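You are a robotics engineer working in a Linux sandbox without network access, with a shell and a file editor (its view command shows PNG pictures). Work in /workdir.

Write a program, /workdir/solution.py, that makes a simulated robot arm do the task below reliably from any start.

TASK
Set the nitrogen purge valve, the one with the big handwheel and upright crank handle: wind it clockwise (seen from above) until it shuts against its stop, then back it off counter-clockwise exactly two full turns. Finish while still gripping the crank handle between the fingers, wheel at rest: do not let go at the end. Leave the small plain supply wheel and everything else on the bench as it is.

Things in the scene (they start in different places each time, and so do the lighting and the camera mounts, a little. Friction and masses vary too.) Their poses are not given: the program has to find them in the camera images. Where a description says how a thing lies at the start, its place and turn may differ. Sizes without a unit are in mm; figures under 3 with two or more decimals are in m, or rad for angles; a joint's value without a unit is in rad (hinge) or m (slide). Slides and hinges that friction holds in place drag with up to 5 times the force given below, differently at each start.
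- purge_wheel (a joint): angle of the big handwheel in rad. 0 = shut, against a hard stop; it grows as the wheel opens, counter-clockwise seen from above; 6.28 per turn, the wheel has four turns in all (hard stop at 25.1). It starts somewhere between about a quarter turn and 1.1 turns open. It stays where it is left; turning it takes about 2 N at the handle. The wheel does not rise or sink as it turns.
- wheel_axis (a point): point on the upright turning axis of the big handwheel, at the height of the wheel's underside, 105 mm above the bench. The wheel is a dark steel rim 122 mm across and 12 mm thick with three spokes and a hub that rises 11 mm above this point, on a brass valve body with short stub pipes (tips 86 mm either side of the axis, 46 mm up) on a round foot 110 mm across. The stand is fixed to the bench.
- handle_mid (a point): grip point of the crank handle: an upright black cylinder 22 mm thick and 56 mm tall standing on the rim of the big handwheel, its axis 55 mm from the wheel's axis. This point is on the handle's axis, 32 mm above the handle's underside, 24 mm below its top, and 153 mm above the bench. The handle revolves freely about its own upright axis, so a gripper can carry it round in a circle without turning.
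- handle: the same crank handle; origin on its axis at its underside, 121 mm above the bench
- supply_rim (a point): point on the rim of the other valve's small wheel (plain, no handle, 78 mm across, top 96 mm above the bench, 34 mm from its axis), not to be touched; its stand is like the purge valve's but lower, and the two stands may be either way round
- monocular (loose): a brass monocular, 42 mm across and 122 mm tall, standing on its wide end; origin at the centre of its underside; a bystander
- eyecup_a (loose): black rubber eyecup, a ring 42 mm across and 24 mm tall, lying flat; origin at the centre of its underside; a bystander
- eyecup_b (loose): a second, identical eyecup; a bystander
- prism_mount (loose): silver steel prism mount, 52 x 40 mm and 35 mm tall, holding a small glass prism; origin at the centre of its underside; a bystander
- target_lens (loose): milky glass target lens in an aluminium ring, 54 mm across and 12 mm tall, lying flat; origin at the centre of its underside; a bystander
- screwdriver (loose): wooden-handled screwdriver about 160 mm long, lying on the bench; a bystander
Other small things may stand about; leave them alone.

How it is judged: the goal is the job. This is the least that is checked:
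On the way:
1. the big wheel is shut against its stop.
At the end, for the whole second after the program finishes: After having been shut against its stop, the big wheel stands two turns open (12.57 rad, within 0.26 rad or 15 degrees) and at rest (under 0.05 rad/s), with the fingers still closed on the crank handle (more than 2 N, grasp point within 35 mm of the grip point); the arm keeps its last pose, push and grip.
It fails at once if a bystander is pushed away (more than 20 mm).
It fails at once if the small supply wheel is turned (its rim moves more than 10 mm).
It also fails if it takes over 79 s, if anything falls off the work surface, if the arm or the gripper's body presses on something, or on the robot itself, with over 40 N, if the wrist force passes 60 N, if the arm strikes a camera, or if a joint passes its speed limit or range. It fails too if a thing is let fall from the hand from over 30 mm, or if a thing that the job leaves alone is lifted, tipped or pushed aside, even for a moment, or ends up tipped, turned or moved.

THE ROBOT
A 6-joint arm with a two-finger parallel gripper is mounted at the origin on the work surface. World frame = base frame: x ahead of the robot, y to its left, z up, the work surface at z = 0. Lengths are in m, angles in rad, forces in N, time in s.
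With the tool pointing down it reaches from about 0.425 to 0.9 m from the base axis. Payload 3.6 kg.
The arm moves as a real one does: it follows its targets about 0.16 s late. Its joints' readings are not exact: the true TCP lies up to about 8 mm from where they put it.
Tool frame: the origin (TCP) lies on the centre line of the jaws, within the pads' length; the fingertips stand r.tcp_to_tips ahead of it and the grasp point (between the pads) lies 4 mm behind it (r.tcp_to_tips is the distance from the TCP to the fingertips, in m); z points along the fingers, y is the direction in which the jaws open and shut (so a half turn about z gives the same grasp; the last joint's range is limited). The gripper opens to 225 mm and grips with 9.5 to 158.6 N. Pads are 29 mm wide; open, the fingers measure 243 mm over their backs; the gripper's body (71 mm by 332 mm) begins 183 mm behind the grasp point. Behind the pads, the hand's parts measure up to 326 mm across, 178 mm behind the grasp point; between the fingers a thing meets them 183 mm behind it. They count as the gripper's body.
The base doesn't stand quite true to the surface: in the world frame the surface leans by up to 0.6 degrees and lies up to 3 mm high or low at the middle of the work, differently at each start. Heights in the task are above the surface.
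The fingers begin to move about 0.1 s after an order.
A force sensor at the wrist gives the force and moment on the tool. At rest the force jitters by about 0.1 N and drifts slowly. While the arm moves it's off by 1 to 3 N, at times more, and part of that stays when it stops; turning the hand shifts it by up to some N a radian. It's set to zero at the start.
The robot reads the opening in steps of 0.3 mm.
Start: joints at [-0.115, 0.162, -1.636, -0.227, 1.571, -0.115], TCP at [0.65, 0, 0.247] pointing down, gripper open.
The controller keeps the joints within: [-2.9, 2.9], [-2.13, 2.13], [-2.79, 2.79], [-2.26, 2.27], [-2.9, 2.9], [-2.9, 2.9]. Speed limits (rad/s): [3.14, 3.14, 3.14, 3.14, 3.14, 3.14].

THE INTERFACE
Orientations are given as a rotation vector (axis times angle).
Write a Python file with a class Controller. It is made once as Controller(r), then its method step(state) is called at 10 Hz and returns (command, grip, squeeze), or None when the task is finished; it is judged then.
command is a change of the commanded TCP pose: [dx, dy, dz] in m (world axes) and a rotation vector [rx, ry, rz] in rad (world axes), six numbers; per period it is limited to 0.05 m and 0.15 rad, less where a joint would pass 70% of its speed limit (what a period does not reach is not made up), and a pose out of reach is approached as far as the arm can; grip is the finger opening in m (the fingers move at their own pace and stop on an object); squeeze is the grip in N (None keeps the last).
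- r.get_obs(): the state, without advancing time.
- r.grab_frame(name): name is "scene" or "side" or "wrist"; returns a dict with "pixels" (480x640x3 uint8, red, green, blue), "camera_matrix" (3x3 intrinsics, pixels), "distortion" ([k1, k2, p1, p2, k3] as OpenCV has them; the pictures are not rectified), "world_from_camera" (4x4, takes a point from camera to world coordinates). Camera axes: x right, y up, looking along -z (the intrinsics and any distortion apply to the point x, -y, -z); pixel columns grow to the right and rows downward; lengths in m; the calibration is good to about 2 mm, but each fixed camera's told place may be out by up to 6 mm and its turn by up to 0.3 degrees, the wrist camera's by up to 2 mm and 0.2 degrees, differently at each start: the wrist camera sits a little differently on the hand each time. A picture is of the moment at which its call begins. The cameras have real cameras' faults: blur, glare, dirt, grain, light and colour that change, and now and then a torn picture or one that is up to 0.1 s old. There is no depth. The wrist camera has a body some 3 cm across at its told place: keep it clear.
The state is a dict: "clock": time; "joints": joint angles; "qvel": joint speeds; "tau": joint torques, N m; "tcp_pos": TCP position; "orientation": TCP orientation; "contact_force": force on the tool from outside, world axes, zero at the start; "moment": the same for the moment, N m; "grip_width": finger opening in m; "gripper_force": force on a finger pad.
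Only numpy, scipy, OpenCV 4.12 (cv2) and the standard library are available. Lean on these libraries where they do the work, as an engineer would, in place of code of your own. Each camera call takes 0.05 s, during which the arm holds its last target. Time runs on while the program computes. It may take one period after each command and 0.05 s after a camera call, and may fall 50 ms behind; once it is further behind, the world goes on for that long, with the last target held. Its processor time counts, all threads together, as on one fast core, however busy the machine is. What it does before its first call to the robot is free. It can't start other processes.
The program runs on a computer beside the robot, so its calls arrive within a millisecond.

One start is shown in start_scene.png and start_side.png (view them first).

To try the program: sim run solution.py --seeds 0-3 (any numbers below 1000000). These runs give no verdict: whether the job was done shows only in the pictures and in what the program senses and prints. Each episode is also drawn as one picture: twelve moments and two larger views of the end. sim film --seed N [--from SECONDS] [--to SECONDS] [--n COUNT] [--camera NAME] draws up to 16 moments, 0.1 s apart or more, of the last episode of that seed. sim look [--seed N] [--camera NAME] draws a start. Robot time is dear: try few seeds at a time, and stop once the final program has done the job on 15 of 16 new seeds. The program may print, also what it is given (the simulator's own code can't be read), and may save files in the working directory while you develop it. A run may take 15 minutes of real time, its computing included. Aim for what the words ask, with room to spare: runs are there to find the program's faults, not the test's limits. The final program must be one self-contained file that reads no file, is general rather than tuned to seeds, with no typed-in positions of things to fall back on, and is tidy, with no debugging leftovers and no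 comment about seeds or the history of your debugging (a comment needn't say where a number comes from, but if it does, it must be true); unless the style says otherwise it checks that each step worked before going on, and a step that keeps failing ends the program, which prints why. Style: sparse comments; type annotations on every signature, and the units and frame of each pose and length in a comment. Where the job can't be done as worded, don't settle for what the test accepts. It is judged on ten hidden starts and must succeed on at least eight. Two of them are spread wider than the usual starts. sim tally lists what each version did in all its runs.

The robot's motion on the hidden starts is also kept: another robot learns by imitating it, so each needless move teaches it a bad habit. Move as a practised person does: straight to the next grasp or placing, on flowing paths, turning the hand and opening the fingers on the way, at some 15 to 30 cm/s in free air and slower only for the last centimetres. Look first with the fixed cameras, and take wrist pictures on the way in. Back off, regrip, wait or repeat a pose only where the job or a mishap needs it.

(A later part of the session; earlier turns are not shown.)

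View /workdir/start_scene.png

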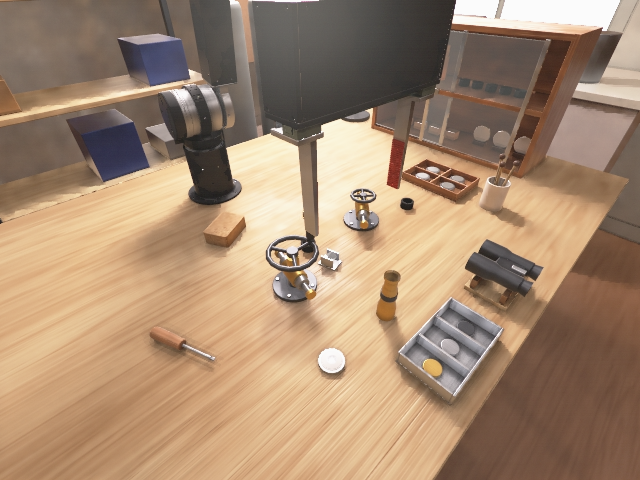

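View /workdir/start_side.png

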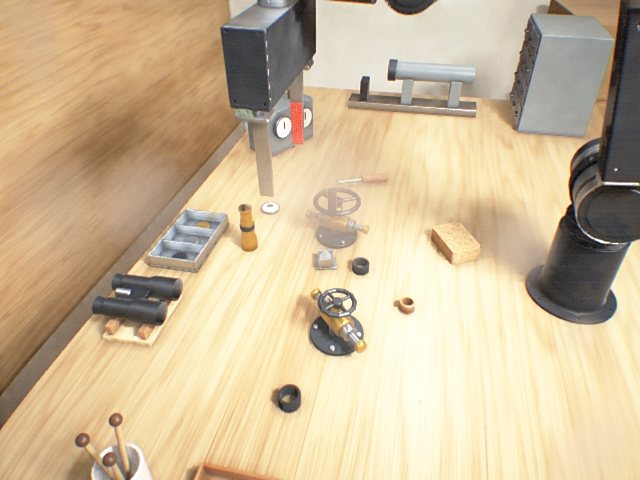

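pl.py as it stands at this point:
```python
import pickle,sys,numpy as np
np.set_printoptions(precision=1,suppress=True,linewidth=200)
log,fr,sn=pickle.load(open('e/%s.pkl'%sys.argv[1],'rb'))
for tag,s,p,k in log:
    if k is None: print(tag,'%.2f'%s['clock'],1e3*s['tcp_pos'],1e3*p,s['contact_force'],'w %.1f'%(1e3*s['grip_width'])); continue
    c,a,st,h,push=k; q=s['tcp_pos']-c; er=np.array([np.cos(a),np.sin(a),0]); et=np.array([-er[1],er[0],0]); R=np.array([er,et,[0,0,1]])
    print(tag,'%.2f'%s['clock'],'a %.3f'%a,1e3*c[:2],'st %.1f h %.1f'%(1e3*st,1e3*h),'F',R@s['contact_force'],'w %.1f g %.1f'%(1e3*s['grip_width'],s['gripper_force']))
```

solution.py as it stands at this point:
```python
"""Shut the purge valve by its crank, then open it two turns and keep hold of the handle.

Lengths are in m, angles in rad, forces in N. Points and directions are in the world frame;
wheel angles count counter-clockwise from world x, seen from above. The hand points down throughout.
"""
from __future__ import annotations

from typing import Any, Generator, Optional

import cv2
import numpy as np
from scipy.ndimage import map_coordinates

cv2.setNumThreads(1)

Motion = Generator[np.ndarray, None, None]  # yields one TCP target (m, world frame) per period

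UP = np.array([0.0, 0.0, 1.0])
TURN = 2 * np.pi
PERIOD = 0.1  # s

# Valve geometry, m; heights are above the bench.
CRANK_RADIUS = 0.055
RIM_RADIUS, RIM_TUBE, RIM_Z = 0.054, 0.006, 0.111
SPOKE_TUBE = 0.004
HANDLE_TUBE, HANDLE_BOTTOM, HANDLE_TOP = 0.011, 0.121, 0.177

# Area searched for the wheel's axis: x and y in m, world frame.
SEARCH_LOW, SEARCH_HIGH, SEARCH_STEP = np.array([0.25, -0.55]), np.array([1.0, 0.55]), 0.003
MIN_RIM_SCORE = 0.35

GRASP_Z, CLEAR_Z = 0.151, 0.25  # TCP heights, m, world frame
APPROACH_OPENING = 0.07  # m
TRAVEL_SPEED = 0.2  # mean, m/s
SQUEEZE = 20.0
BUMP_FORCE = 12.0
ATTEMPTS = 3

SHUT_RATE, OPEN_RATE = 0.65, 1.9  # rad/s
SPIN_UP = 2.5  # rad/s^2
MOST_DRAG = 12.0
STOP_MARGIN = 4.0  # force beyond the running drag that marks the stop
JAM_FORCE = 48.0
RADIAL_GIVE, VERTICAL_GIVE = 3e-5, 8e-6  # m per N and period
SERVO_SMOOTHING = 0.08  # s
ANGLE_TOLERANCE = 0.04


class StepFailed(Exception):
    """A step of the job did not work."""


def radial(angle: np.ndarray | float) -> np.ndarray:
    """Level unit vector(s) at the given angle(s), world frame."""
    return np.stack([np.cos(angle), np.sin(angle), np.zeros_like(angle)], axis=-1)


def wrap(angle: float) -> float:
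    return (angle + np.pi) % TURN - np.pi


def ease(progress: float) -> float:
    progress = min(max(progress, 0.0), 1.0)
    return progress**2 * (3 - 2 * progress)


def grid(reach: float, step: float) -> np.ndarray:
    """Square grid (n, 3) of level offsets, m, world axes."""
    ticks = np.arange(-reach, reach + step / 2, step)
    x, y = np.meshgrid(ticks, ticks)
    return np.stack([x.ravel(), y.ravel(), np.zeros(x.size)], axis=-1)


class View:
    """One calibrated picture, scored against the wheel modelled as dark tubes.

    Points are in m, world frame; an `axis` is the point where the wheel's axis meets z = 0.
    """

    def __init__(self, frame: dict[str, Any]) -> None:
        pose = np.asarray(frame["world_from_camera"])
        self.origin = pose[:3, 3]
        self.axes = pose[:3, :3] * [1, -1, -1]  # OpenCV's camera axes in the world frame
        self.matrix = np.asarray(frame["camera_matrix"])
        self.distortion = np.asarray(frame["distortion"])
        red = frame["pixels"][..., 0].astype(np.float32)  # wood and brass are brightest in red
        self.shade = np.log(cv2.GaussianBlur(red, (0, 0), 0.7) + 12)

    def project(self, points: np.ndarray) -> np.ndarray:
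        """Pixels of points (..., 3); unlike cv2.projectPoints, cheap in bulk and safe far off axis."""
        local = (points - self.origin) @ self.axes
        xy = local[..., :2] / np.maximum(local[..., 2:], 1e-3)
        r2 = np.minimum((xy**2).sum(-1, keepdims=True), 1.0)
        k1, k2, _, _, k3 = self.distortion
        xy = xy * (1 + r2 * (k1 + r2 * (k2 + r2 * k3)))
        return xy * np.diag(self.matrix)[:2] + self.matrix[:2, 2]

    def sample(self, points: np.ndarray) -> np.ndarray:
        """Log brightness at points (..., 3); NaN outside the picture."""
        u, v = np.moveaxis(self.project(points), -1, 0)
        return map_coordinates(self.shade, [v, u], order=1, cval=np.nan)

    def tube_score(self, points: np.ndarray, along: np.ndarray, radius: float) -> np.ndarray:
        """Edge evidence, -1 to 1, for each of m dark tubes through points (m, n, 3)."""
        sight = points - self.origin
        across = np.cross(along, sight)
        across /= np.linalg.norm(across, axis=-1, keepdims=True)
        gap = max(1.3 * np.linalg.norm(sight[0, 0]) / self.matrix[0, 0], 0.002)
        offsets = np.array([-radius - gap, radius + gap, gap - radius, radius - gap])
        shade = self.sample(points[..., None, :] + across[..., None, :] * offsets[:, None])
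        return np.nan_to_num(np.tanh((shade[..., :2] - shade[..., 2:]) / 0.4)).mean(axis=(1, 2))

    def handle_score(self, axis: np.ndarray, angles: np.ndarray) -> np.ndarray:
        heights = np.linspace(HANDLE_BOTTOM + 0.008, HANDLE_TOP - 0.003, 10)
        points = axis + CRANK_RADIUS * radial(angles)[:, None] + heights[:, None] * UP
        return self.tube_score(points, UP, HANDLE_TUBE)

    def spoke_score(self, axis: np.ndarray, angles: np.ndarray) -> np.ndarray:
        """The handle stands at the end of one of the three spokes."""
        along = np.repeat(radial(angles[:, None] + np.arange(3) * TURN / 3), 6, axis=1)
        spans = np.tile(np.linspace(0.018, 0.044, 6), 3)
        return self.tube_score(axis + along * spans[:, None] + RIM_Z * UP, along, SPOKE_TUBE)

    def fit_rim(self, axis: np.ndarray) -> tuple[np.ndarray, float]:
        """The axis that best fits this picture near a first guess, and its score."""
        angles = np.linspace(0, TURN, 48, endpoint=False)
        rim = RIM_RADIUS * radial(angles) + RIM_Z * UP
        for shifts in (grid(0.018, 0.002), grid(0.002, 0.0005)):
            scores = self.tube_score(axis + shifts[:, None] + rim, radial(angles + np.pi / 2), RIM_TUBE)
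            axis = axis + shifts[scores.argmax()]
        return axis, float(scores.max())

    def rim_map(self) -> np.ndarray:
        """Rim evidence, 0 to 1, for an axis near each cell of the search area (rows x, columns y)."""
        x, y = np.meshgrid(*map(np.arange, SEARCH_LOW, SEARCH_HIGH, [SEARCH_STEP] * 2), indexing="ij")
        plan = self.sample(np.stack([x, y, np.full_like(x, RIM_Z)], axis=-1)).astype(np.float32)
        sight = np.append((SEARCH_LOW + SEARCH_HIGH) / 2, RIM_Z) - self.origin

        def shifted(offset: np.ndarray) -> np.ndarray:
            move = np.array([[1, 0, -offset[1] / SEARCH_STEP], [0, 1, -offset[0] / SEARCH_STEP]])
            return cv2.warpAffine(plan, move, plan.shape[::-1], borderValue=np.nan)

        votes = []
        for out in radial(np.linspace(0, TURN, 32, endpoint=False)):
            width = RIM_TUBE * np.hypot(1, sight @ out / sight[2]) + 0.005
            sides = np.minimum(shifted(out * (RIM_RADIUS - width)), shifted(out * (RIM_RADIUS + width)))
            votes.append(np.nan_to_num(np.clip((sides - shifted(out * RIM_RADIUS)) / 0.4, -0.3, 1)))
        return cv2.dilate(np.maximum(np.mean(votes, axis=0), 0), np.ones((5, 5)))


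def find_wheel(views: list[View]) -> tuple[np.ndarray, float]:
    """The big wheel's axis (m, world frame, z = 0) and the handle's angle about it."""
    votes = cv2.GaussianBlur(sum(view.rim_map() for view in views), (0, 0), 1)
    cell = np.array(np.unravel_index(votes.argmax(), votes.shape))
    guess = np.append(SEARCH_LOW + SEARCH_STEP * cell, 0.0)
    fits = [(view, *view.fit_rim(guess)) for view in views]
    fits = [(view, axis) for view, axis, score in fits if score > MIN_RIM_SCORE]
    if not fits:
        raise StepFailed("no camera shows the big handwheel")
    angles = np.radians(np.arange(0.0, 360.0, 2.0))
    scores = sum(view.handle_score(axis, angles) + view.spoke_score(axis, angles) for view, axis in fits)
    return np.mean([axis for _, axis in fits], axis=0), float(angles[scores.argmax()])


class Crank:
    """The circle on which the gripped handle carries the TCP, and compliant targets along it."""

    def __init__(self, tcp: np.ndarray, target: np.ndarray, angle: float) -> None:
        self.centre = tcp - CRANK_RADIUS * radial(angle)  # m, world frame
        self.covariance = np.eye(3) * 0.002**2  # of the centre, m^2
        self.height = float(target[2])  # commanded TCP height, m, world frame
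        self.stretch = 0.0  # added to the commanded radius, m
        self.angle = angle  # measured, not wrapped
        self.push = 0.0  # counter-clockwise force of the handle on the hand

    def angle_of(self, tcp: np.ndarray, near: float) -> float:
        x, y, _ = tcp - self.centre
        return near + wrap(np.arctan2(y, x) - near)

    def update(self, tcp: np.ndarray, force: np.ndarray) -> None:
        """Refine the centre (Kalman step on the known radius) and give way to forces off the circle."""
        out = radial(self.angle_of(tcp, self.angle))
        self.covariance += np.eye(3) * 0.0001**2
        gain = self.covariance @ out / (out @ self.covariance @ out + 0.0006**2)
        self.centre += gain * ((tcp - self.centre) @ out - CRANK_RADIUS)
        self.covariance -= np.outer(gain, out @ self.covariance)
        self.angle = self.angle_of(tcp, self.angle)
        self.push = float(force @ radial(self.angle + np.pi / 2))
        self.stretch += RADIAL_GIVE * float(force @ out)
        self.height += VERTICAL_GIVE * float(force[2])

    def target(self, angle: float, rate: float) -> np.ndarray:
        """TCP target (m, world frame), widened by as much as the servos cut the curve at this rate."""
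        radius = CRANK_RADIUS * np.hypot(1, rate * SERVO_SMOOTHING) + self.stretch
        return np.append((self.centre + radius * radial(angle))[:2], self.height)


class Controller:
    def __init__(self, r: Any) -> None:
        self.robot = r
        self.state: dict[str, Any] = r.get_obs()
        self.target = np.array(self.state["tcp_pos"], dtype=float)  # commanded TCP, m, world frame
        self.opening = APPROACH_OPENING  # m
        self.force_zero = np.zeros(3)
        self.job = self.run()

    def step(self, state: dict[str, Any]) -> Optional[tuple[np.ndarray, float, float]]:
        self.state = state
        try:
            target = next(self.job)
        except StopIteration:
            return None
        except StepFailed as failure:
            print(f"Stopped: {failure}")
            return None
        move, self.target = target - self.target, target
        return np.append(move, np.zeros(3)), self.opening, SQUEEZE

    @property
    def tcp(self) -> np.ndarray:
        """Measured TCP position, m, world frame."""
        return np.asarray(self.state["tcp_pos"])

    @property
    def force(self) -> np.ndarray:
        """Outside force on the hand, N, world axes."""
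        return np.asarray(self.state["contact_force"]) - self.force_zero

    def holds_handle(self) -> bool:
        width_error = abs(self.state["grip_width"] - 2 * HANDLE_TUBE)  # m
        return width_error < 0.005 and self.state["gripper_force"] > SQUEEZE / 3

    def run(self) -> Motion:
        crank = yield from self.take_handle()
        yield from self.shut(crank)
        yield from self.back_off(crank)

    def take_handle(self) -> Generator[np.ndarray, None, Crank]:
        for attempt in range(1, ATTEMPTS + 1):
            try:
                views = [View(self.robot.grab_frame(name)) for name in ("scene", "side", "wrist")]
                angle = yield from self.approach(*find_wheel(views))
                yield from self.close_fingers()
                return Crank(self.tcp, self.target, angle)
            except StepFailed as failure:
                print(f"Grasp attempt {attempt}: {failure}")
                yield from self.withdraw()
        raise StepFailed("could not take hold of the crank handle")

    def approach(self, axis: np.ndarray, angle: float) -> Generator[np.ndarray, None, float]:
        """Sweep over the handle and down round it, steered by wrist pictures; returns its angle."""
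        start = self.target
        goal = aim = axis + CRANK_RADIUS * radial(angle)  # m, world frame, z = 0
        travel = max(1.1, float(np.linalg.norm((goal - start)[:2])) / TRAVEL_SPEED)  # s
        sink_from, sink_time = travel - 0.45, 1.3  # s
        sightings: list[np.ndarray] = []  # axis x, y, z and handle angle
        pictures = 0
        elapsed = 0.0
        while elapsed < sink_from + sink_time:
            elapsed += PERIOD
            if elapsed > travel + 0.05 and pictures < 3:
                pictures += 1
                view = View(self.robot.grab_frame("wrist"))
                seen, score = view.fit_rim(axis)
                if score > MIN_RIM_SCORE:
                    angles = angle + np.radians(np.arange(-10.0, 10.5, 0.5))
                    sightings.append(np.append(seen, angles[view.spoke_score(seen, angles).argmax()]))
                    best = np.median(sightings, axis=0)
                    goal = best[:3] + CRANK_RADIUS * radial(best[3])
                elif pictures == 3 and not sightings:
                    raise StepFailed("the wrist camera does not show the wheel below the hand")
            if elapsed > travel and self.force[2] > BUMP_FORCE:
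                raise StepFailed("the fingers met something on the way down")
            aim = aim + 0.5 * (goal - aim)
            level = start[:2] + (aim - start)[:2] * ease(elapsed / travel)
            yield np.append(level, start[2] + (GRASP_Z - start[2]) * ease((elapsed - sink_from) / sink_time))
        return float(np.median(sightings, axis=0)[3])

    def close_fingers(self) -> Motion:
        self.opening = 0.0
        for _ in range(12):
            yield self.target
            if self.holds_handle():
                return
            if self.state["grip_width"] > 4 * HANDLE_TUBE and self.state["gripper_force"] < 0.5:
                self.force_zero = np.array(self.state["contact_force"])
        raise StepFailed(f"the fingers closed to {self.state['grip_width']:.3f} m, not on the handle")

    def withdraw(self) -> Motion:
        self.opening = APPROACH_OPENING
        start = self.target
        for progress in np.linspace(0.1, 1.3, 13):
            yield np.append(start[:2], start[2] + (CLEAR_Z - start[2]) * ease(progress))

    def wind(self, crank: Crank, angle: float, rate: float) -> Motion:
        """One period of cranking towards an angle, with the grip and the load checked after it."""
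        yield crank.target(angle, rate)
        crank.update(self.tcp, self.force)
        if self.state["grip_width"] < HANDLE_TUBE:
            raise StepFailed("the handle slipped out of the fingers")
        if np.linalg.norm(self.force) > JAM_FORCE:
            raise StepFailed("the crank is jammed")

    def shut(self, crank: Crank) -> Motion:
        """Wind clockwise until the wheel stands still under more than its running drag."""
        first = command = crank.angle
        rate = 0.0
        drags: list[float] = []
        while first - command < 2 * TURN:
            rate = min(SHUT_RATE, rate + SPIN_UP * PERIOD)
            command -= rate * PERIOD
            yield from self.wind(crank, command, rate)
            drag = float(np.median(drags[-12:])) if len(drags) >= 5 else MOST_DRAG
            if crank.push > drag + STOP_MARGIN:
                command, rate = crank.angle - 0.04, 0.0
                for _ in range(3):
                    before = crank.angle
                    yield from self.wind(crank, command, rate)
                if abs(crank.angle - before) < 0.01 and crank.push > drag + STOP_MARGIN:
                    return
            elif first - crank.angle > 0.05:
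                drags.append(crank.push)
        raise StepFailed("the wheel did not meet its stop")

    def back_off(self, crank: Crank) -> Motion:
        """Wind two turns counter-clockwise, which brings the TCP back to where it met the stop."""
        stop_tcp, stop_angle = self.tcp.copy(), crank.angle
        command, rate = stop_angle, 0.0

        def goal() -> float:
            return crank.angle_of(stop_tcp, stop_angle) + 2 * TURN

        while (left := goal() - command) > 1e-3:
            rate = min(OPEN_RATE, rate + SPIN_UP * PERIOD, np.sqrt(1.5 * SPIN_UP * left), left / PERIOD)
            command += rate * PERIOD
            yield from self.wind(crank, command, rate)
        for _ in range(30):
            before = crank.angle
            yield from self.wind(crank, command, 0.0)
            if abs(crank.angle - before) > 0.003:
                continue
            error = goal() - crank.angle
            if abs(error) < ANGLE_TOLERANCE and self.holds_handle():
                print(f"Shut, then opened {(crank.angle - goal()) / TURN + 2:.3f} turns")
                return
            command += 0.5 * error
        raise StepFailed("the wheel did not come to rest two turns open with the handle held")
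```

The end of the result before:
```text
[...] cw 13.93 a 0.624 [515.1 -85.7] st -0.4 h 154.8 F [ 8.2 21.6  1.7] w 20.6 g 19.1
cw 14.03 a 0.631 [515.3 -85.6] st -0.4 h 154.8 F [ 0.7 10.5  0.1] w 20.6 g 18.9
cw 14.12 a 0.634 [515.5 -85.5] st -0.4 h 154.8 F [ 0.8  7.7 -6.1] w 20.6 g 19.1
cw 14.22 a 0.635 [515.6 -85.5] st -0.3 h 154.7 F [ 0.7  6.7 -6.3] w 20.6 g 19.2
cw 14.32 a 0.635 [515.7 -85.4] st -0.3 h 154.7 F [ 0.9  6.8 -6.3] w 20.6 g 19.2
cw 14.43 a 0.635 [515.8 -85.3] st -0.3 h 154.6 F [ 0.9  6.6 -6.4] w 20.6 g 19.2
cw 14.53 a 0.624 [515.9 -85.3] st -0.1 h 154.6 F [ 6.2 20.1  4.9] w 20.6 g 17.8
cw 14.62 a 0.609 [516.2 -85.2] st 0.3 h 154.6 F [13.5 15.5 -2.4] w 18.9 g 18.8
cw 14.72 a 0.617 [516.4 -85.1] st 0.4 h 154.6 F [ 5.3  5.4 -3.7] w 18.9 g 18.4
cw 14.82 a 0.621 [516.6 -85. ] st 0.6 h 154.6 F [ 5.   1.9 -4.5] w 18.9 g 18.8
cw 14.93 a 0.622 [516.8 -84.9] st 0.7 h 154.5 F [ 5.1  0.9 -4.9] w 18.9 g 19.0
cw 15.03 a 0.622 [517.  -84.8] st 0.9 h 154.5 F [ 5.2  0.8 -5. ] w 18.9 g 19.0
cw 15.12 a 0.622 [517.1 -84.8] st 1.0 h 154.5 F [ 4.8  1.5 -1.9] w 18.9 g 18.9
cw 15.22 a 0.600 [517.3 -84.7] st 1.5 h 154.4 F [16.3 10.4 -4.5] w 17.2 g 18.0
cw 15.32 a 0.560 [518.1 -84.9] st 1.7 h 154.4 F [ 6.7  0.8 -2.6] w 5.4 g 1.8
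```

```bash
cd /workdir; python3 - <<'E'
s=open('solution.py').read()
def rep(a,b):
    global s
    assert s.count(a)==1,a
    s=s.replace(a,b)
rep("RADIAL_GIVE, VERTICAL_GIVE = 3e-5, 8e-6  # m per N and period\n","RADIAL_GIVE, VERTICAL_GIVE = 3e-5, 2e-5  # m per N and period\nREACH_PLAY, SWING_PLAY = 0.0013, 0.0005  # motion lost to joint friction, m: away from the base, round it\nSINK_PLAY = 0.0015  # the same after the way down, m\n")
rep("self.height = float(target[2])  #","self.height = float(target[2]) + SINK_PLAY  #")
rep("        self.stretch = 0.0","        self.lead = np.zeros(3)  # takes up the joints' lost motion, m, world axes\n        self.stretch = 0.0")
rep("""        return np.append((self.centre + radius * radial(angle))[:2], self.height)
""","""        point = self.centre + radius * radial(angle)
        if rate:
            heading = np.sign(rate) * radial(angle + np.pi / 2)
            reach, swing = radial(np.arctan2(point[1], point[0]) + np.array([0, np.pi / 2]))
            self.lead = (REACH_PLAY * np.tanh(heading @ reach / 0.1) * reach
                         + SWING_PLAY * np.tanh(heading @ swing / 0.1) * swing)
        return np.append((point + self.lead)[:2], self.height)
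""")
a=s.index("            yield from self.wind(crank, command, rate)\n            drag"); b=s.index("            elif first - crank.angle")
s=s[:a]+"""            yield from self.wind(crank, command, -rate)
            drag = float(np.median(drags[-12:])) if len(drags) >= 5 else MOST_DRAG
            if crank.push > drag + STOP_MARGIN:
                before = crank.angle
                command, rate = crank.angle - 0.05, 0.0
                yield from self.wind(crank, command, rate)
                if before - crank.angle < 0.6 * SHUT_RATE * PERIOD and crank.push > drag + STOP_MARGIN:
                    return
"""+s[b:]
open('solution.py','w').write(s)
E
cat > st.py <<'E'
import pickle,sys,glob,os,numpy as np
from solution import *
np.set_printoptions(precision=1,suppress=True,linewidth=200)
for f in (['e/%s.pkl'%a for a in sys.argv[1:]] or sorted(glob.glob('e/*.pkl'))):
    log,fr,sn=pickle.load(open(f,'rb')); out=f
    for T in ('cw','ccw'):
        L=[(s,k) for tag,s,p,k in log if tag==T]
        if not L: continue
        F=np.array([[s['contact_force']@radial(k[1]),s['contact_force']@radial(k[1]+np.pi/2),s['contact_force'][2]] for s,k in L])
        out+=f' | {T} rms {np.sqrt((F**2).mean(0))} max {np.abs(F).max(0)}'
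    C=np.array([k[0] for *_,k in log if k is not None])
    if len(C): out+=f' drift {1e3*np.ptp(C,axis=0)[:2]} c {1e3*C[-1,:2]}'
    if 'stop' in sn:
        k=[k for tag,s,p,k in log if tag=='ccw']; A=k[0][1]+np.radians(np.arange(-25,25,.25)); res=[]; off=[]
        for n in ('scene','side','wrist'):
            a=[]
            for w in ('stop','end'):
                v=View(sn[w][n]); c,sc=v.fit_rim(C[-1]*[1,1,0]); a.append(A[v.spoke_score(c,A).argmax()])
            res.append(np.degrees(a[1]-a[0]))
        h=c+0.055*radial(a[1])-log[-1][1]['tcp_pos']
        out+=f'\n     seen end-stop deg {np.array(res)} stop {np.degrees(wrap(k[0][1])):.0f} travel {([k for *_,k in log if k is not None][0][1]-k[0][1])/TURN:.2f} handle-tcp {1e3*h[:2]} w {1e3*log[-1][1]["grip_width"]:.1f}'
    print(out)
E
python3 st.py 6116; rm e/*; cat solution.py devtail.py > dev.py; sim run dev.py --seeds 0-1; python3 st.py
```

```text
e/6116.pkl | cw rms [10.1  4.6 12.3] max [34.4 25.4 37.2] | ccw rms [11.6  4.9 10.7] max [26.4 25.4 27.3] drift [1.8 2.7] c [486.8 112.3]
     seen end-stop deg [-6.  -3.7 -5.5] stop -24 travel 1.06 handle-tcp [-0.3  1.2] w 21.7
seed 0: ran (22.92 s, 0.17 s of it while the program computed)
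  peaks (forces smoothed over 0.04 s; joint_speed as a share of its limit): {'wrist_N': 44.16, 'joint_speed': 0.1}
  printed:
    Shut, then opened 2.001 turns
    log 8316
seed 1: ran (15.52 s, 0.17 s of it while the program computed)
  peaks (forces smoothed over 0.04 s; joint_speed as a share of its limit): {'wrist_N': 37.52, 'joint_speed': 0.18}
  printed:
    Shut, then opened 2.000 turns
    log 8317
seed 0 drawn, picture: /workdir/pics/film_22_0.png
seed 1 drawn, picture: /workdir/pics/film_22_1.png
2 run
e/8316.pkl | cw rms [10.2  3.  13.6] max [32.5 15.3 36.2] | ccw rms [20.3  4.4 11.7] max [38.1 21.5 25.3] drift [4.5 2.9] c [489.2 111.7]
     seen end-stop deg [-5.7 -2.5 -2.5] stop -24 travel 1.06 handle-tcp [-2.4  1.1] w 21.7
e/8317.pkl | cw rms [4.5 7.7 9.9] max [ 6.8 19.2 23.7] | ccw rms [11.   8.2 14.2] max [25.9 26.6 25.3] drift [4.4 1.5] c [508.9 -91.5]
     seen end-stop deg [-0.3  0.5  0.2] stop 44 travel 0.27 handle-tcp [-3.   2.1] w 21.7
```

```bash
cd /workdir; python3 pl.py 8316 | tail -n +26| awk 'NR<12||NR>104||NR%2' | cut -c1-80; python3 pl.py 8317 | tail -n +50 | cut -c1-80
```

```text
go 2.97 [540.2 111.1 151.6] [539.9 110.6 151. ] [ 1.3 -3.   1.7] w 22.0
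cw 3.07 a 6.240 [485.3 113.5] st 0.0 h 152.5 F [0.7 1.2 1.3] w 21.7 g 20.0
cw 3.22 a 6.239 [485.3 113.5] st 0.0 h 152.5 F [0.8 2.1 1.4] w 21.7 g 20.0
cw 3.32 a 6.223 [485.4 113.5] st -0.1 h 152.6 F [-4.8  2.5  2.9] w 21.7 g 20.0
cw 3.42 a 6.186 [485.5 113.4] st -0.5 h 152.9 F [-11.7   2.3  17.1] w 21.7 g 20.
cw 3.52 a 6.134 [485.6 113.2] st -0.8 h 153.2 F [-10.1   2.7  14. ] w 21.7 g 20.
cw 3.62 a 6.072 [485.6 113.1] st -1.0 h 153.3 F [-5.9  2.5  7.4] w 21.7 g 20.0
cw 3.72 a 6.005 [485.6 113. ] st -1.0 h 153.4 F [-1.2  2.9  1. ] w 21.7 g 20.0
cw 3.82 a 5.924 [485.6 113.4] st -0.6 h 153.1 F [ 12.7   3.  -13.1] w 21.7 g 20.
cw 3.92 a 5.849 [485.6 113.5] st -0.2 h 152.8 F [ 14.    3.1 -15.6] w 21.7 g 20.
cw 4.02 a 5.787 [485.6 113.5] st 0.1 h 152.6 F [ 10.7   3.1 -10.7] w 21.7 g 20.0
cw 4.22 a 5.668 [485.5 113.1] st 0.5 h 152.4 F [ 3.5  2.8 -0.7] w 21.7 g 20.0
cw 4.42 a 5.532 [485.5 112.7] st 0.6 h 152.2 F [ 3.1  2.6 -7.8] w 21.7 g 20.0
cw 4.62 a 5.387 [485.5 112.6] st 0.9 h 151.7 F [  2.5   2.4 -12.4] w 21.7 g 20.0
cw 4.82 a 5.257 [485.4 112.4] st 0.8 h 151.2 F [ -3.6   2.7 -11.9] w 21.7 g 20.0
cw 5.02 a 5.132 [485.4 112.3] st 0.5 h 150.8 F [ -5.1   2.6 -10. ] w 21.7 g 20.0
cw 5.22 a 5.008 [485.3 112.3] st 0.2 h 150.4 F [-5.4  2.8 -8.4] w 21.7 g 20.0
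cw 5.42 a 4.885 [485.3 112.3] st -0.0 h 150.0 F [-3.5  2.7 -9.4] w 21.7 g 20.0
cw 5.62 a 4.758 [485.4 112.3] st 0.1 h 149.8 F [ 2.2  2.4 -4.1] w 21.7 g 20.0
cw 5.82 a 4.630 [485.4 112.4] st 0.2 h 149.8 F [0.4 2.7 0.9] w 21.7 g 20.0
cw 6.02 a 4.505 [485.4 112.3] st -0.3 h 149.9 F [-11.    2.4   2.1] w 21.7 g 20.
cw 6.22 a 4.381 [485.3 112.3] st -1.0 h 149.9 F [-11.1   2.7   0.4] w 21.7 g 20.
cw 6.42 a 4.254 [485.3 112.3] st -1.3 h 149.9 F [-4.2  2.2  1.6] w 21.7 g 20.0
cw 6.62 a 4.126 [485.4 112.3] st -1.4 h 150.1 F [-1.2  2.3  6.2] w 21.7 g 20.0
cw 6.82 a 3.997 [485.4 112.3] st -1.3 h 150.4 F [0.5 2.7 6. ] w 21.7 g 20.0
cw 7.02 a 3.868 [485.4 112.3] st -1.2 h 150.6 F [0.5 2.5 5.2] w 21.7 g 20.0
cw 7.22 a 3.737 [485.4 112.3] st -1.2 h 150.8 F [1.4 2.3 5.7] w 21.7 g 20.0
cw 7.42 a 3.607 [485.4 112.3] st -1.1 h 151.0 F [1.1 2.4 4.7] w 21.7 g 20.0
cw 7.62 a 3.477 [485.4 112.3] st -0.8 h 151.3 F [6.3 2.  9.4] w 21.7 g 20.0
cw 7.82 a 3.353 [485.4 112.3] st -0.1 h 152.0 F [12.2  2.3 19. ] w 21.7 g 20.0
cw 8.02 a 3.223 [485.4 112.3] st -0.1 h 152.5 F [-6.5  2.8 12.1] w 21.7 g 20.0
cw 8.22 a 3.107 [485.  112.5] st -1.7 h 152.0 F [-32.5   2.6 -19.1] w 21.7 g 20.
cw 8.42 a 2.996 [484.9 112.6] st -3.1 h 151.9 F [-17.3   2.8   4.9] w 21.7 g 20.
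cw 8.62 a 2.867 [485.  112.6] st -3.1 h 152.7 F [ 3.7  3.1 24.2] w 21.7 g 20.0
cw 8.82 a 2.746 [485.1 112.4] st -2.8 h 153.6 F [ 3.1  2.4 18.8] w 21.7 g 20.0
cw 9.02 a 2.633 [485.1 112.4] st -2.9 h 154.1 F [-1.4  2.7 12.3] w 21.7 g 20.0
cw 9.22 a 2.517 [485.1 112.3] st -2.8 h 154.5 F [ 1.8  3.  10.9] w 21.7 g 20.0
cw 9.42 a 2.398 [485.2 112.2] st -2.6 h 154.9 F [ 5.3  2.5 10.7] w 21.7 g 20.0
cw 9.62 a 2.277 [485.2 112.1] st -2.3 h 155.3 F [5.6 2.2 8.2] w 21.7 g 20.0
cw 9.82 a 2.155 [485.2 111.9] st -1.9 h 155.5 F [7.1 2.3 5.9] w 21.7 g 20.0
cw 10.02 a 2.031 [485.2 111.8] st -1.3 h 155.7 F [9.9 2.7 4.2] w 21.7 g 20.0
cw 10.22 a 1.906 [485.2 111.7] st -0.7 h 155.8 F [11.5  2.8  2.5] w 21.7 g 20.0
cw 10.42 a 1.779 [485.2 111.5] st -0.0 h 155.8 F [12.3  2.6  0.8] w 21.7 g 20.0
cw 10.62 a 1.653 [485.1 111.5] st 0.4 h 155.8 F [ 5.1  2.4 -0.7] w 21.7 g 20.0
cw 10.82 a 1.493 [485.2 111.5] st 0.4 h 155.4 F [ -0.1   2.9 -15.8] w 21.7 g 20.
cw 11.02 a 1.309 [485.1 111.5] st 0.5 h 154.3 F [  4.    2.4 -29.8] w 21.7 g 20.
cw 11.22 a 1.141 [485.1 111.5] st 0.6 h 152.9 F [  0.9   3.3 -36.2] w 21.7 g 20.
cw 11.42 a 0.978 [485.2 111.5] st 0.5 h 151.4 F [ -3.7   2.5 -34.7] w 21.7 g 20.
cw 11.62 a 0.821 [485.2 111.5] st -0.1 h 150.4 F [-10.3   2.9 -24. ] w 21.7 g 20
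cw 11.82 a 0.674 [485.4 111.6] st -1.0 h 149.7 F [-16.4   2.7 -13.9] w 21.7 g 20
cw 12.02 a 0.541 [485.5 111.6] st -2.1 h 149.3 F [-18.7   2.6  -8.5] w 21.7 g 20
cw 12.22 a 0.414 [485.6 111.6] st -3.1 h 149.0 F [-15.1   2.9  -9. ] w 21.7 g 20
cw 12.42 a 0.289 [485.5 111.6] st -3.8 h 148.4 F [ -9.2   3.3 -17.8] w 21.7 g 20
cw 12.62 a 0.163 [485.5 111.6] st -4.4 h 147.5 F [-12.7   3.  -22.7] w 21.7 g 20
cw 12.82 a 0.045 [485.7 111.5] st -5.8 h 147.2 F [-27.9   2.8   3.9] w 21.7 g 20
cw 13.02 a -0.062 [485.8 111.5] st -7.3 h 147.4 F [-20.4   2.7   0.1] w 21.7 g 2
cw 13.22 a -0.181 [485.7 111.5] st -7.9 h 146.9 F [ -5.7   2.6 -13.4] w 21.7 g 2
cw 13.42 a -0.308 [485.6 111.7] st -7.5 h 146.3 F [ 12.6   2.8 -17.5] w 21.7 g 2
cw 13.52 a -0.370 [485.5 111.8] st -7.1 h 146.0 F [ 12.6   2.9 -16.3] w 21.7 g 2
cw 13.62 a -0.409 [485.4 111.9] st -6.7 h 145.6 F [ 13.3  15.3 -19.6] w 21.7 g 2
ccw 13.72 a -0.418 [485.3 112. ] st -6.2 h 145.1 F [ 15.8  21.5 -22.4] w 21.7 g 
ccw 13.97 a -0.417 [485.3 112. ] st -5.8 h 144.6 F [ 12.5  19.8 -25.3] w 21.7 g 
ccw 14.07 a -0.406 [485.3 112. ] st -5.9 h 144.8 F [-1.8 -0.9  9. ] w 21.7 g 19.
ccw 14.17 a -0.364 [485.3 112. ] st -6.2 h 145.2 F [-11.9  -2.6  20.2] w 21.7 g 
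ccw 14.27 a -0.303 [485.4 112. ] st -6.6 h 145.6 F [-13.8  -3.3  19.6] w 21.7 g 
ccw 14.37 a -0.225 [485.4 112. ] st -7.0 h 145.8 F [-10.5  -3.   13.4] w 21.7 g 
ccw 14.47 a -0.131 [485.4 112. ] st -7.1 h 145.9 F [-4.3 -3.   5.4] w 21.7 g 19.
ccw 14.57 a -0.016 [485.3 111.9] st -6.8 h 145.9 F [ 8.6 -3.9 -1.9] w 21.7 g 19.
ccw 14.67 a 0.136 [485.1 111.7] st -5.9 h 145.6 F [ 30.6  -3.5 -13.9] w 21.7 g 1
ccw 14.77 a 0.304 [485.  111.5] st -5.1 h 145.4 F [ 27.8  -3.1 -10.3] w 21.7 g 1
ccw 14.87 a 0.468 [485.  111.5] st -5.0 h 145.4 F [ 3.5 -3.1 -0.4] w 21.7 g 19.9
ccw 14.97 a 0.637 [485.  111.5] st -4.8 h 145.4 F [ 7.6 -3.   1.7] w 21.7 g 19.9
ccw 15.07 a 0.818 [484.9 111.4] st -4.3 h 145.3 F [17.8 -3.  -3.8] w 21.7 g 19.9
ccw 15.17 a 1.008 [484.9 111.3] st -3.7 h 145.2 F [19.3 -2.6 -4.3] w 21.7 g 19.9
ccw 15.27 a 1.194 [484.9 111.2] st -3.1 h 145.1 F [20.1 -3.3 -4.7] w 21.7 g 19.9
ccw 15.37 a 1.375 [484.9 111.1] st -2.5 h 145.0 F [20.9 -3.4 -5.9] w 21.7 g 19.9
ccw 15.47 a 1.552 [484.9 111.1] st -1.8 h 144.9 F [23.5 -3.7 -7.6] w 21.7 g 19.9
ccw 15.57 a 1.735 [485. 111.] st -1.1 h 144.8 F [24.2 -3.7 -2.5] w 21.7 g 19.9
ccw 15.67 a 1.921 [485. 111.] st -0.5 h 144.8 F [21.4 -3.8  0.8] w 21.7 g 19.9
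ccw 15.77 a 2.106 [485. 111.] st 0.3 h 144.9 F [27.3 -3.6  5.7] w 21.7 g 20.0
ccw 15.87 a 2.295 [485.1 110.9] st 1.2 h 145.1 F [29.6 -3.5 10.1] w 21.7 g 20.0
ccw 15.97 a 2.496 [485.4 110.8] st 2.1 h 145.4 F [29.9 -2.8 13.9] w 21.7 g 20.0
ccw 16.07 a 2.705 [485.9 110.7] st 3.0 h 145.7 F [30.8 -2.3 17.8] w 21.7 g 20.0
ccw 16.17 a 2.923 [486.5 110.7] st 4.1 h 146.2 F [36.  -2.3 22.2] w 21.7 g 20.0
ccw 16.27 a 3.181 [487.1 110.9] st 5.2 h 146.6 F [36.7 -2.9 22.4] w 21.7 g 20.0
ccw 16.37 a 3.452 [487.6 111.2] st 5.7 h 146.8 F [17.9 -1.1 10.5] w 21.7 g 20.0
ccw 16.47 a 3.640 [487.7 111.3] st 5.0 h 146.7 F [-23.7  -3.3  -8.5] w 21.7 g 20
ccw 16.57 a 3.814 [487.8 111.4] st 4.3 h 146.5 F [-24.8  -3.5  -9.5] w 21.7 g 20
ccw 16.67 a 4.016 [487.8 111.5] st 3.7 h 146.4 F [-20.2  -3.2  -2.5] w 21.7 g 20
ccw 16.77 a 4.223 [487.9 111.7] st 3.3 h 146.5 F [-13.7  -3.1   3.9] w 21.7 g 20
ccw 16.87 a 4.429 [487.9 111.8] st 3.0 h 146.6 F [-11.1  -2.5   7.3] w 21.7 g 20
ccw 16.97 a 4.631 [487.9 111.9] st 2.7 h 146.8 F [-10.3  -3.    8.8] w 21.7 g 20
ccw 17.07 a 4.828 [487.9 111.8] st 2.1 h 147.0 F [-20.5  -2.6  10.8] w 21.7 g 20
ccw 17.17 a 5.023 [487.9 111.8] st 1.4 h 147.3 F [-24.3  -2.3  14.7] w 21.7 g 20
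ccw 17.27 a 5.211 [488.  111.7] st 0.7 h 147.6 F [-25.8  -2.3  17.5] w 21.7 g 20
ccw 17.37 a 5.397 [488.1 111.6] st -0.1 h 148.0 F [-24.9  -2.4  17.4] w 21.7 g 2
ccw 17.47 a 5.582 [488.3 111.5] st -0.8 h 148.3 F [-24.1  -2.4  15.8] w 21.7 g 2
ccw 17.57 a 5.766 [488.4 111.5] st -1.6 h 148.6 F [-25.7  -1.1  12.9] w 21.7 g 2
ccw 17.67 a 5.939 [488.6 111.5] st -2.4 h 148.8 F [-29.2  -2.1  13.6] w 21.7 g 2
ccw 17.77 a 6.104 [488.7 111.5] st -3.3 h 149.0 F [-29.5  -2.2  11. ] w 21.7 g 2
ccw 17.87 a 6.256 [488.8 111.5] st -3.8 h 149.1 F [-17.3  -2.    1. ] w 21.7 g 2
ccw 17.97 a 6.414 [488.7 111.4] st -3.5 h 148.7 F [ 13.5  -3.4 -16.5] w 21.7 g 2
ccw 18.07 a 6.594 [488.6 111.4] st -3.0 h 148.4 F [ 14.7  -2.4 -14.3] w 21.7 g 2
ccw 18.17 a 6.766 [488.6 111.4] st -3.0 h 148.1 F [ -0.2  -3.6 -14.3] w 21.7 g 2
ccw 18.27 a 6.959 [488.6 111.3] st -2.7 h 147.8 F [ 12.8  -3.1 -15.7] w 21.7 g 2
ccw 18.37 a 7.155 [488.6 111.3] st -2.2 h 147.6 F [ 16.2  -3.2 -12.9] w 21.7 g 2
ccw 18.47 a 7.347 [488.5 111.3] st -1.7 h 147.4 F [15.5 -3.3 -9.9] w 21.7 g 20.0
ccw 18.57 a 7.533 [488.5 111.2] st -1.3 h 147.2 F [14.8 -2.8 -6.4] w 21.7 g 20.0
ccw 18.67 a 7.716 [488.5 111.2] st -0.9 h 147.1 F [14.1 -3.1 -6.6] w 21.7 g 20.0
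ccw 18.77 a 7.895 [488.5 111.2] st -0.5 h 146.9 F [15.1 -3.  -7.8] w 21.7 g 20.0
ccw 18.87 a 8.073 [488.5 111.2] st -0.0 h 146.7 F [15.1 -3.6 -9.8] w 21.7 g 20.0
ccw 18.97 a 8.259 [488.5 111.3] st 0.2 h 146.6 F [ 7.6 -3.1 -7.5] w 21.7 g 20.0
ccw 19.07 a 8.445 [488.5 111.3] st 0.6 h 146.5 F [14.9 -2.7 -2.9] w 21.7 g 20.0
ccw 19.17 a 8.630 [488.5 111.3] st 1.2 h 146.6 F [19.9 -3.1  3.1] w 21.7 g 20.0
ccw 19.27 a 8.816 [488.6 111.2] st 2.0 h 146.7 F [26.2 -2.7  9.1] w 21.7 g 20.0
ccw 19.37 a 9.013 [488.7 111.2] st 2.9 h 147.0 F [30.2 -4.3 14.3] w 21.7 g 20.0
ccw 19.47 a 9.217 [488.9 111.2] st 3.9 h 147.4 F [34.7 -2.8 20.3] w 21.7 g 20.0
ccw 19.57 a 9.428 [489.1 111.3] st 5.1 h 147.9 F [38.1 -3.3 23.4] w 21.7 g 20.0
ccw 19.67 a 9.686 [489.3 111.4] st 5.9 h 148.2 F [26.3 -2.9 15. ] w 21.7 g 20.0
ccw 19.77 a 9.885 [489.3 111.4] st 5.2 h 148.0 F [-22.1  -2.8  -7.8] w 21.7 g 20
ccw 19.87 a 10.046 [489.2 111.3] st 4.5 h 147.8 F [-25.3  -3.3 -12.6] w 21.7 g 1
ccw 19.97 a 10.241 [489.2 111.3] st 3.9 h 147.7 F [-20.4  -2.8  -4.9] w 21.7 g 1
ccw 20.07 a 10.445 [489.3 111.4] st 3.5 h 147.7 F [-11.9  -2.8   2.9] w 21.7 g 1
ccw 20.17 a 10.652 [489.3 111.6] st 3.4 h 147.9 F [-6.1 -2.9  7.7] w 21.7 g 19.9
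ccw 20.27 a 10.856 [489.3 111.7] st 3.2 h 148.0 F [-6.1 -2.7  8.2] w 21.7 g 19.9
ccw 20.37 a 11.057 [489.2 111.7] st 2.8 h 148.2 F [-12.7  -3.    9. ] w 21.7 g 2
ccw 20.47 a 11.252 [489.2 111.7] st 2.2 h 148.4 F [-20.6  -2.8  12. ] w 21.7 g 2
ccw 20.57 a 11.434 [489.3 111.7] st 1.6 h 148.7 F [-21.9  -2.2  14. ] w 21.7 g 2
ccw 20.67 a 11.598 [489.3 111.7] st 1.0 h 149.0 F [-19.   -2.   13.4] w 21.7 g 2
ccw 20.77 a 11.743 [489.3 111.7] st 0.6 h 149.2 F [-15.9  -2.4  10.5] w 21.7 g 1
ccw 20.87 a 11.864 [489.3 111.7] st 0.1 h 149.3 F [-14.9  -2.    8.1] w 21.7 g 1
ccw 20.97 a 11.963 [489.3 111.7] st -0.3 h 149.4 F [-14.1  -2.1   5.6] w 21.7 g 
ccw 21.07 a 12.040 [489.3 111.7] st -0.7 h 149.5 F [-13.2  -2.    3.6] w 21.7 g 
ccw 21.17 a 12.094 [489.3 111.7] st -1.0 h 149.5 F [-11.4  -1.6   1.3] w 21.7 g 
ccw 21.27 a 12.120 [489.3 111.7] st -1.3 h 149.5 F [-9.  -1.5 -1.1] w 21.7 g 19.
ccw 21.37 a 12.126 [489.2 111.7] st -1.5 h 149.4 F [-6.7 -1.9 -2.9] w 21.7 g 19.
ccw 21.47 a 12.126 [489.2 111.7] st -1.7 h 149.4 F [-5.7 -2.2 -3.3] w 21.7 g 19.
cw 5.42 a 1.215 [505.  -91.8] st -0.3 h 156.9 F [-4.7  7.2  2. ] w 21.7 g 20.0
cw 5.53 a 1.156 [505.  -91.8] st -0.5 h 157.0 F [-6.8  7.   2.7] w 21.7 g 20.0
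cw 5.62 a 1.096 [505.1 -91.8] st -0.7 h 157.0 F [-5.4  7.6  2.2] w 21.7 g 20.0
cw 5.72 a 1.035 [505.1 -91.8] st -0.8 h 157.0 F [-0.9  7.4  0.8] w 21.7 g 20.0
cw 5.83 a 0.974 [505.1 -91.8] st -0.7 h 157.0 F [ 2.4  7.2 -0.7] w 21.7 g 20.0
cw 5.92 a 0.913 [505.1 -91.8] st -0.6 h 157.0 F [ 3.3  7.7 -1.6] w 21.7 g 20.0
cw 6.03 a 0.852 [505.  -91.8] st -0.5 h 156.9 F [ 4.2  7.3 -2.1] w 21.7 g 20.0
cw 6.12 a 0.795 [505.  -91.8] st -0.4 h 157.0 F [ 1.8 19.2  3.5] w 21.7 g 20.0
ccw 6.22 a 0.776 [505.3 -91.7] st -0.5 h 157.2 F [-0.2 26.6 10.9] w 21.7 g 20.0
ccw 6.47 a 0.792 [505.4 -91.7] st -0.3 h 156.9 F [  4.7  -2.5 -12.8] w 21.7 g 20
ccw 6.58 a 0.844 [505.4 -91.7] st 0.0 h 156.4 F [ 11.7  -6.5 -25.2] w 21.7 g 20.
ccw 6.67 a 0.906 [505.5 -91.6] st 0.2 h 156.0 F [  7.5  -7.3 -21.1] w 21.7 g 20.
ccw 6.78 a 0.965 [505.5 -91.6] st 0.4 h 155.6 F [  4.5  -7.5 -18.8] w 21.7 g 20.
ccw 6.88 a 1.044 [505.5 -91.6] st 0.4 h 155.3 F [  2.   -8.1 -16. ] w 21.7 g 20.
ccw 6.97 a 1.148 [505.5 -91.5] st 0.4 h 155.0 F [ -0.8  -7.6 -13.8] w 21.7 g 20.
ccw 7.08 a 1.281 [505.5 -91.5] st 0.3 h 154.8 F [ -2.9  -8.  -12.3] w 21.7 g 20.
ccw 7.17 a 1.437 [505.5 -91.5] st 0.1 h 154.5 F [ -6.2  -7.8 -14.6] w 21.7 g 20.
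ccw 7.28 a 1.610 [505.5 -91.5] st -0.3 h 154.1 F [-12.6  -8.  -19.5] w 21.7 g 20
ccw 7.38 a 1.785 [505.5 -91.5] st -0.8 h 153.6 F [-14.2  -7.3 -24.4] w 21.7 g 20
ccw 7.47 a 1.961 [505.6 -91.6] st -1.1 h 153.1 F [-10.   -7.7 -21.8] w 21.7 g 20
ccw 7.58 a 2.140 [505.7 -91.6] st -1.3 h 152.8 F [ -7.   -7.5 -18.3] w 21.7 g 20
ccw 7.67 a 2.311 [505.8 -91.7] st -1.4 h 152.5 F [ -4.4  -7.3 -12.9] w 21.7 g 20
ccw 7.78 a 2.478 [506.  -91.7] st -1.3 h 152.4 F [ 3.3 -7.5 -3.3] w 21.7 g 20.0
ccw 7.88 a 2.647 [506.2 -91.8] st -0.8 h 152.7 F [19.  -8.  12.9] w 21.7 g 20.1
ccw 7.97 a 2.831 [506.8 -91.8] st -0.0 h 153.1 F [25.2 -8.4 22.5] w 21.7 g 20.1
ccw 8.07 a 3.028 [507.3 -91.7] st 0.6 h 153.5 F [22.3 -8.1 21.4] w 21.7 g 20.1
ccw 8.18 a 3.213 [507.5 -91.6] st 0.7 h 153.9 F [ 0.6 -7.9 16.1] w 21.7 g 20.0
ccw 8.28 a 3.398 [507.7 -91.5] st 0.6 h 154.2 F [-1.  -7.9 16.1] w 21.7 g 20.0
ccw 8.38 a 3.587 [507.9 -91.4] st 0.9 h 154.6 F [ 6.9 -8.1 20.8] w 21.7 g 20.0
ccw 8.47 a 3.785 [508.  -91.2] st 1.1 h 154.9 F [ 7.1 -7.8 17.1] w 21.7 g 20.0
ccw 8.57 a 3.979 [508.1 -91.1] st 1.3 h 155.2 F [ 7.7 -7.7 14.3] w 21.7 g 20.0
ccw 8.68 a 4.170 [508.1 -91. ] st 1.6 h 155.4 F [ 9.4 -8.  10.9] w 21.7 g 20.0
ccw 8.78 a 4.360 [508.1 -91. ] st 1.8 h 155.6 F [ 5.9 -7.7  7.7] w 21.7 g 20.0
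ccw 8.88 a 4.549 [508.1 -91. ] st 1.8 h 155.7 F [ 0.2 -7.8  6.7] w 21.7 g 20.0
ccw 8.97 a 4.737 [508.1 -91. ] st 2.0 h 155.7 F [ 5.2 -8.2  2.9] w 21.7 g 20.0
ccw 9.07 a 4.925 [508.1 -91.1] st 2.2 h 155.7 F [ 7.6 -8.1 -1. ] w 21.7 g 20.0
ccw 9.18 a 5.114 [508.2 -91.1] st 2.5 h 155.6 F [ 9.1 -7.6 -5.2] w 21.7 g 20.0
ccw 9.28 a 5.306 [508.2 -91.1] st 2.8 h 155.4 F [10.9 -7.9 -9.2] w 21.7 g 20.0
ccw 9.38 a 5.502 [508.2 -91.1] st 3.3 h 155.2 F [ 13.2  -8.8 -12.5] w 21.7 g 20.
ccw 9.47 a 5.702 [508.2 -91.1] st 3.7 h 154.9 F [ 14.1  -8.1 -14. ] w 21.7 g 20.
ccw 9.57 a 5.902 [508.1 -91.1] st 4.3 h 154.5 F [ 19.7  -7.3 -15.8] w 21.7 g 20.
ccw 9.68 a 6.106 [507.9 -91.1] st 4.9 h 154.1 F [ 21.4  -7.9 -24.5] w 21.7 g 20.
ccw 9.78 a 6.307 [508.  -91.1] st 4.7 h 153.8 F [ -6.3  -8.2 -12.1] w 21.7 g 20.
ccw 9.88 a 6.484 [508.1 -91. ] st 4.1 h 154.1 F [-19.3  -8.4  14.3] w 21.7 g 20.
ccw 9.97 a 6.671 [508.1 -91. ] st 3.6 h 154.3 F [-18.1  -7.8   9.8] w 21.7 g 20.
ccw 10.07 a 6.871 [508.1 -91.1] st 3.2 h 154.3 F [-11.7  -8.1   2.8] w 21.7 g 20
ccw 10.18 a 7.075 [508.  -91.1] st 3.1 h 154.3 F [-5.8 -7.6 -3.2] w 21.7 g 20.0
ccw 10.28 a 7.280 [508.  -91.2] st 2.9 h 154.1 F [-4.6 -8.2 -6.4] w 21.7 g 20.0
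ccw 10.38 a 7.481 [508.  -91.3] st 2.7 h 153.9 F [-5.  -7.9 -8.6] w 21.7 g 20.0
ccw 10.47 a 7.676 [508.  -91.4] st 2.5 h 153.7 F [ -6.9  -8.1 -12.1] w 21.7 g 20
ccw 10.57 a 7.866 [508.  -91.3] st 1.9 h 153.3 F [-18.9  -7.3 -18.5] w 21.7 g 20
ccw 10.68 a 8.049 [508.  -91.3] st 1.4 h 152.8 F [-18.2  -6.9 -23.8] w 21.7 g 20
ccw 10.78 a 8.237 [508.  -91.3] st 1.0 h 152.4 F [-12.1  -7.1 -19.6] w 21.7 g 20
ccw 10.88 a 8.416 [507.9 -91.3] st 0.6 h 152.1 F [-12.4  -7.3 -17.6] w 21.7 g 20
ccw 10.97 a 8.589 [507.9 -91.3] st 0.3 h 151.8 F [-10.4  -7.7 -13.2] w 21.7 g 20
ccw 11.07 a 8.758 [508.  -91.3] st 0.2 h 151.7 F [-3.3 -7.3 -5.1] w 21.7 g 20.1
ccw 11.18 a 8.925 [508.1 -91.3] st 0.5 h 151.9 F [11.2 -7.7 10.2] w 21.7 g 20.1
ccw 11.28 a 9.105 [508.4 -91.3] st 1.3 h 152.4 F [25.9 -9.1 25.3] w 21.7 g 20.1
ccw 11.38 a 9.304 [508.7 -91.3] st 2.0 h 152.9 F [23.9 -8.3 25.2] w 21.7 g 20.1
ccw 11.47 a 9.492 [508.9 -91.2] st 2.0 h 153.2 F [-0.5 -7.6 17.7] w 21.7 g 20.0
ccw 11.57 a 9.678 [508.9 -91.2] st 1.8 h 153.5 F [-6.  -7.7 14.7] w 21.7 g 20.1
ccw 11.68 a 9.866 [509.  -91.1] st 1.8 h 153.9 F [-0.4 -7.5 17.7] w 21.7 g 20.0
ccw 11.78 a 10.060 [509.1 -91. ] st 2.0 h 154.3 F [ 5.5 -7.8 20. ] w 21.7 g 20.0
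ccw 11.88 a 10.257 [509.1 -91. ] st 2.2 h 154.6 F [ 6.3 -8.2 17.7] w 21.7 g 20.0
ccw 11.97 a 10.449 [509.1 -90.9] st 2.4 h 154.9 F [ 7.8 -7.3 14.3] w 21.7 g 20.0
ccw 12.07 a 10.640 [509.1 -90.9] st 2.6 h 155.1 F [ 3.7 -7.5 10. ] w 21.7 g 20.0
ccw 12.18 a 10.828 [509.1 -91. ] st 2.5 h 155.3 F [-3.9 -8.   9.8] w 21.7 g 20.1
ccw 12.28 a 11.017 [509.1 -91. ] st 2.5 h 155.4 F [ 0.6 -7.6  6.3] w 21.7 g 20.0
ccw 12.38 a 11.208 [509.2 -91.1] st 2.6 h 155.4 F [ 4.4 -8.   1.2] w 21.7 g 20.0
ccw 12.47 a 11.398 [509.2 -91.1] st 2.8 h 155.4 F [ 5.1 -8.1 -2.8] w 21.7 g 20.0
ccw 12.57 a 11.592 [509.2 -91.1] st 3.0 h 155.2 F [ 6.1 -7.6 -6.1] w 21.7 g 20.0
ccw 12.68 a 11.789 [509.2 -91.2] st 3.2 h 155.1 F [ 6.5 -7.7 -8.5] w 21.7 g 20.0
ccw 12.78 a 11.988 [509.3 -91.2] st 3.4 h 154.9 F [  6.5  -8.1 -10. ] w 21.7 g 2
ccw 12.88 a 12.187 [509.2 -91.2] st 3.8 h 154.6 F [ 12.3  -7.7 -13.8] w 21.7 g 2
ccw 12.97 a 12.388 [509.1 -91.2] st 4.4 h 154.2 F [ 21.3  -7.7 -18.1] w 21.7 g 2
ccw 13.07 a 12.581 [509.1 -91.2] st 4.2 h 154.0 F [ -6.   -6.4 -11.7] w 21.7 g 2
ccw 13.18 a 12.730 [509.2 -91.1] st 3.7 h 154.2 F [-18.9  -7.3  10.6] w 21.7 g 2
ccw 13.28 a 12.882 [509.2 -91.1] st 3.2 h 154.4 F [-16.3  -6.9   9.3] w 21.7 g 2
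ccw 13.38 a 13.019 [509.2 -91.1] st 2.8 h 154.4 F [-12.1  -6.7   3.8] w 21.7 g 2
ccw 13.47 a 13.139 [509.1 -91.2] st 2.6 h 154.4 F [-7.  -7.  -1.7] w 21.7 g 20.0
ccw 13.57 a 13.237 [509.1 -91.3] st 2.5 h 154.3 F [-2.7 -6.9 -5. ] w 21.7 g 20.0
ccw 13.68 a 13.313 [509.  -91.3] st 2.4 h 154.2 F [-1.6 -6.8 -5.6] w 21.7 g 20.0
ccw 13.78 a 13.363 [509.  -91.4] st 2.4 h 154.0 F [-1.2 -6.6 -5.4] w 21.7 g 20.0
ccw 13.88 a 13.381 [508.9 -91.5] st 2.4 h 153.9 F [-1.  -7.1 -4.7] w 21.7 g 20.0
ccw 13.97 a 13.385 [508.9 -91.5] st 2.3 h 153.9 F [-0.7 -7.3 -4.2] w 21.7 g 20.0
ccw 14.07 a 13.385 [508.9 -91.5] st 2.3 h 153.8 F [-0.7 -6.9 -3.6] w 21.7 g 20.0
```

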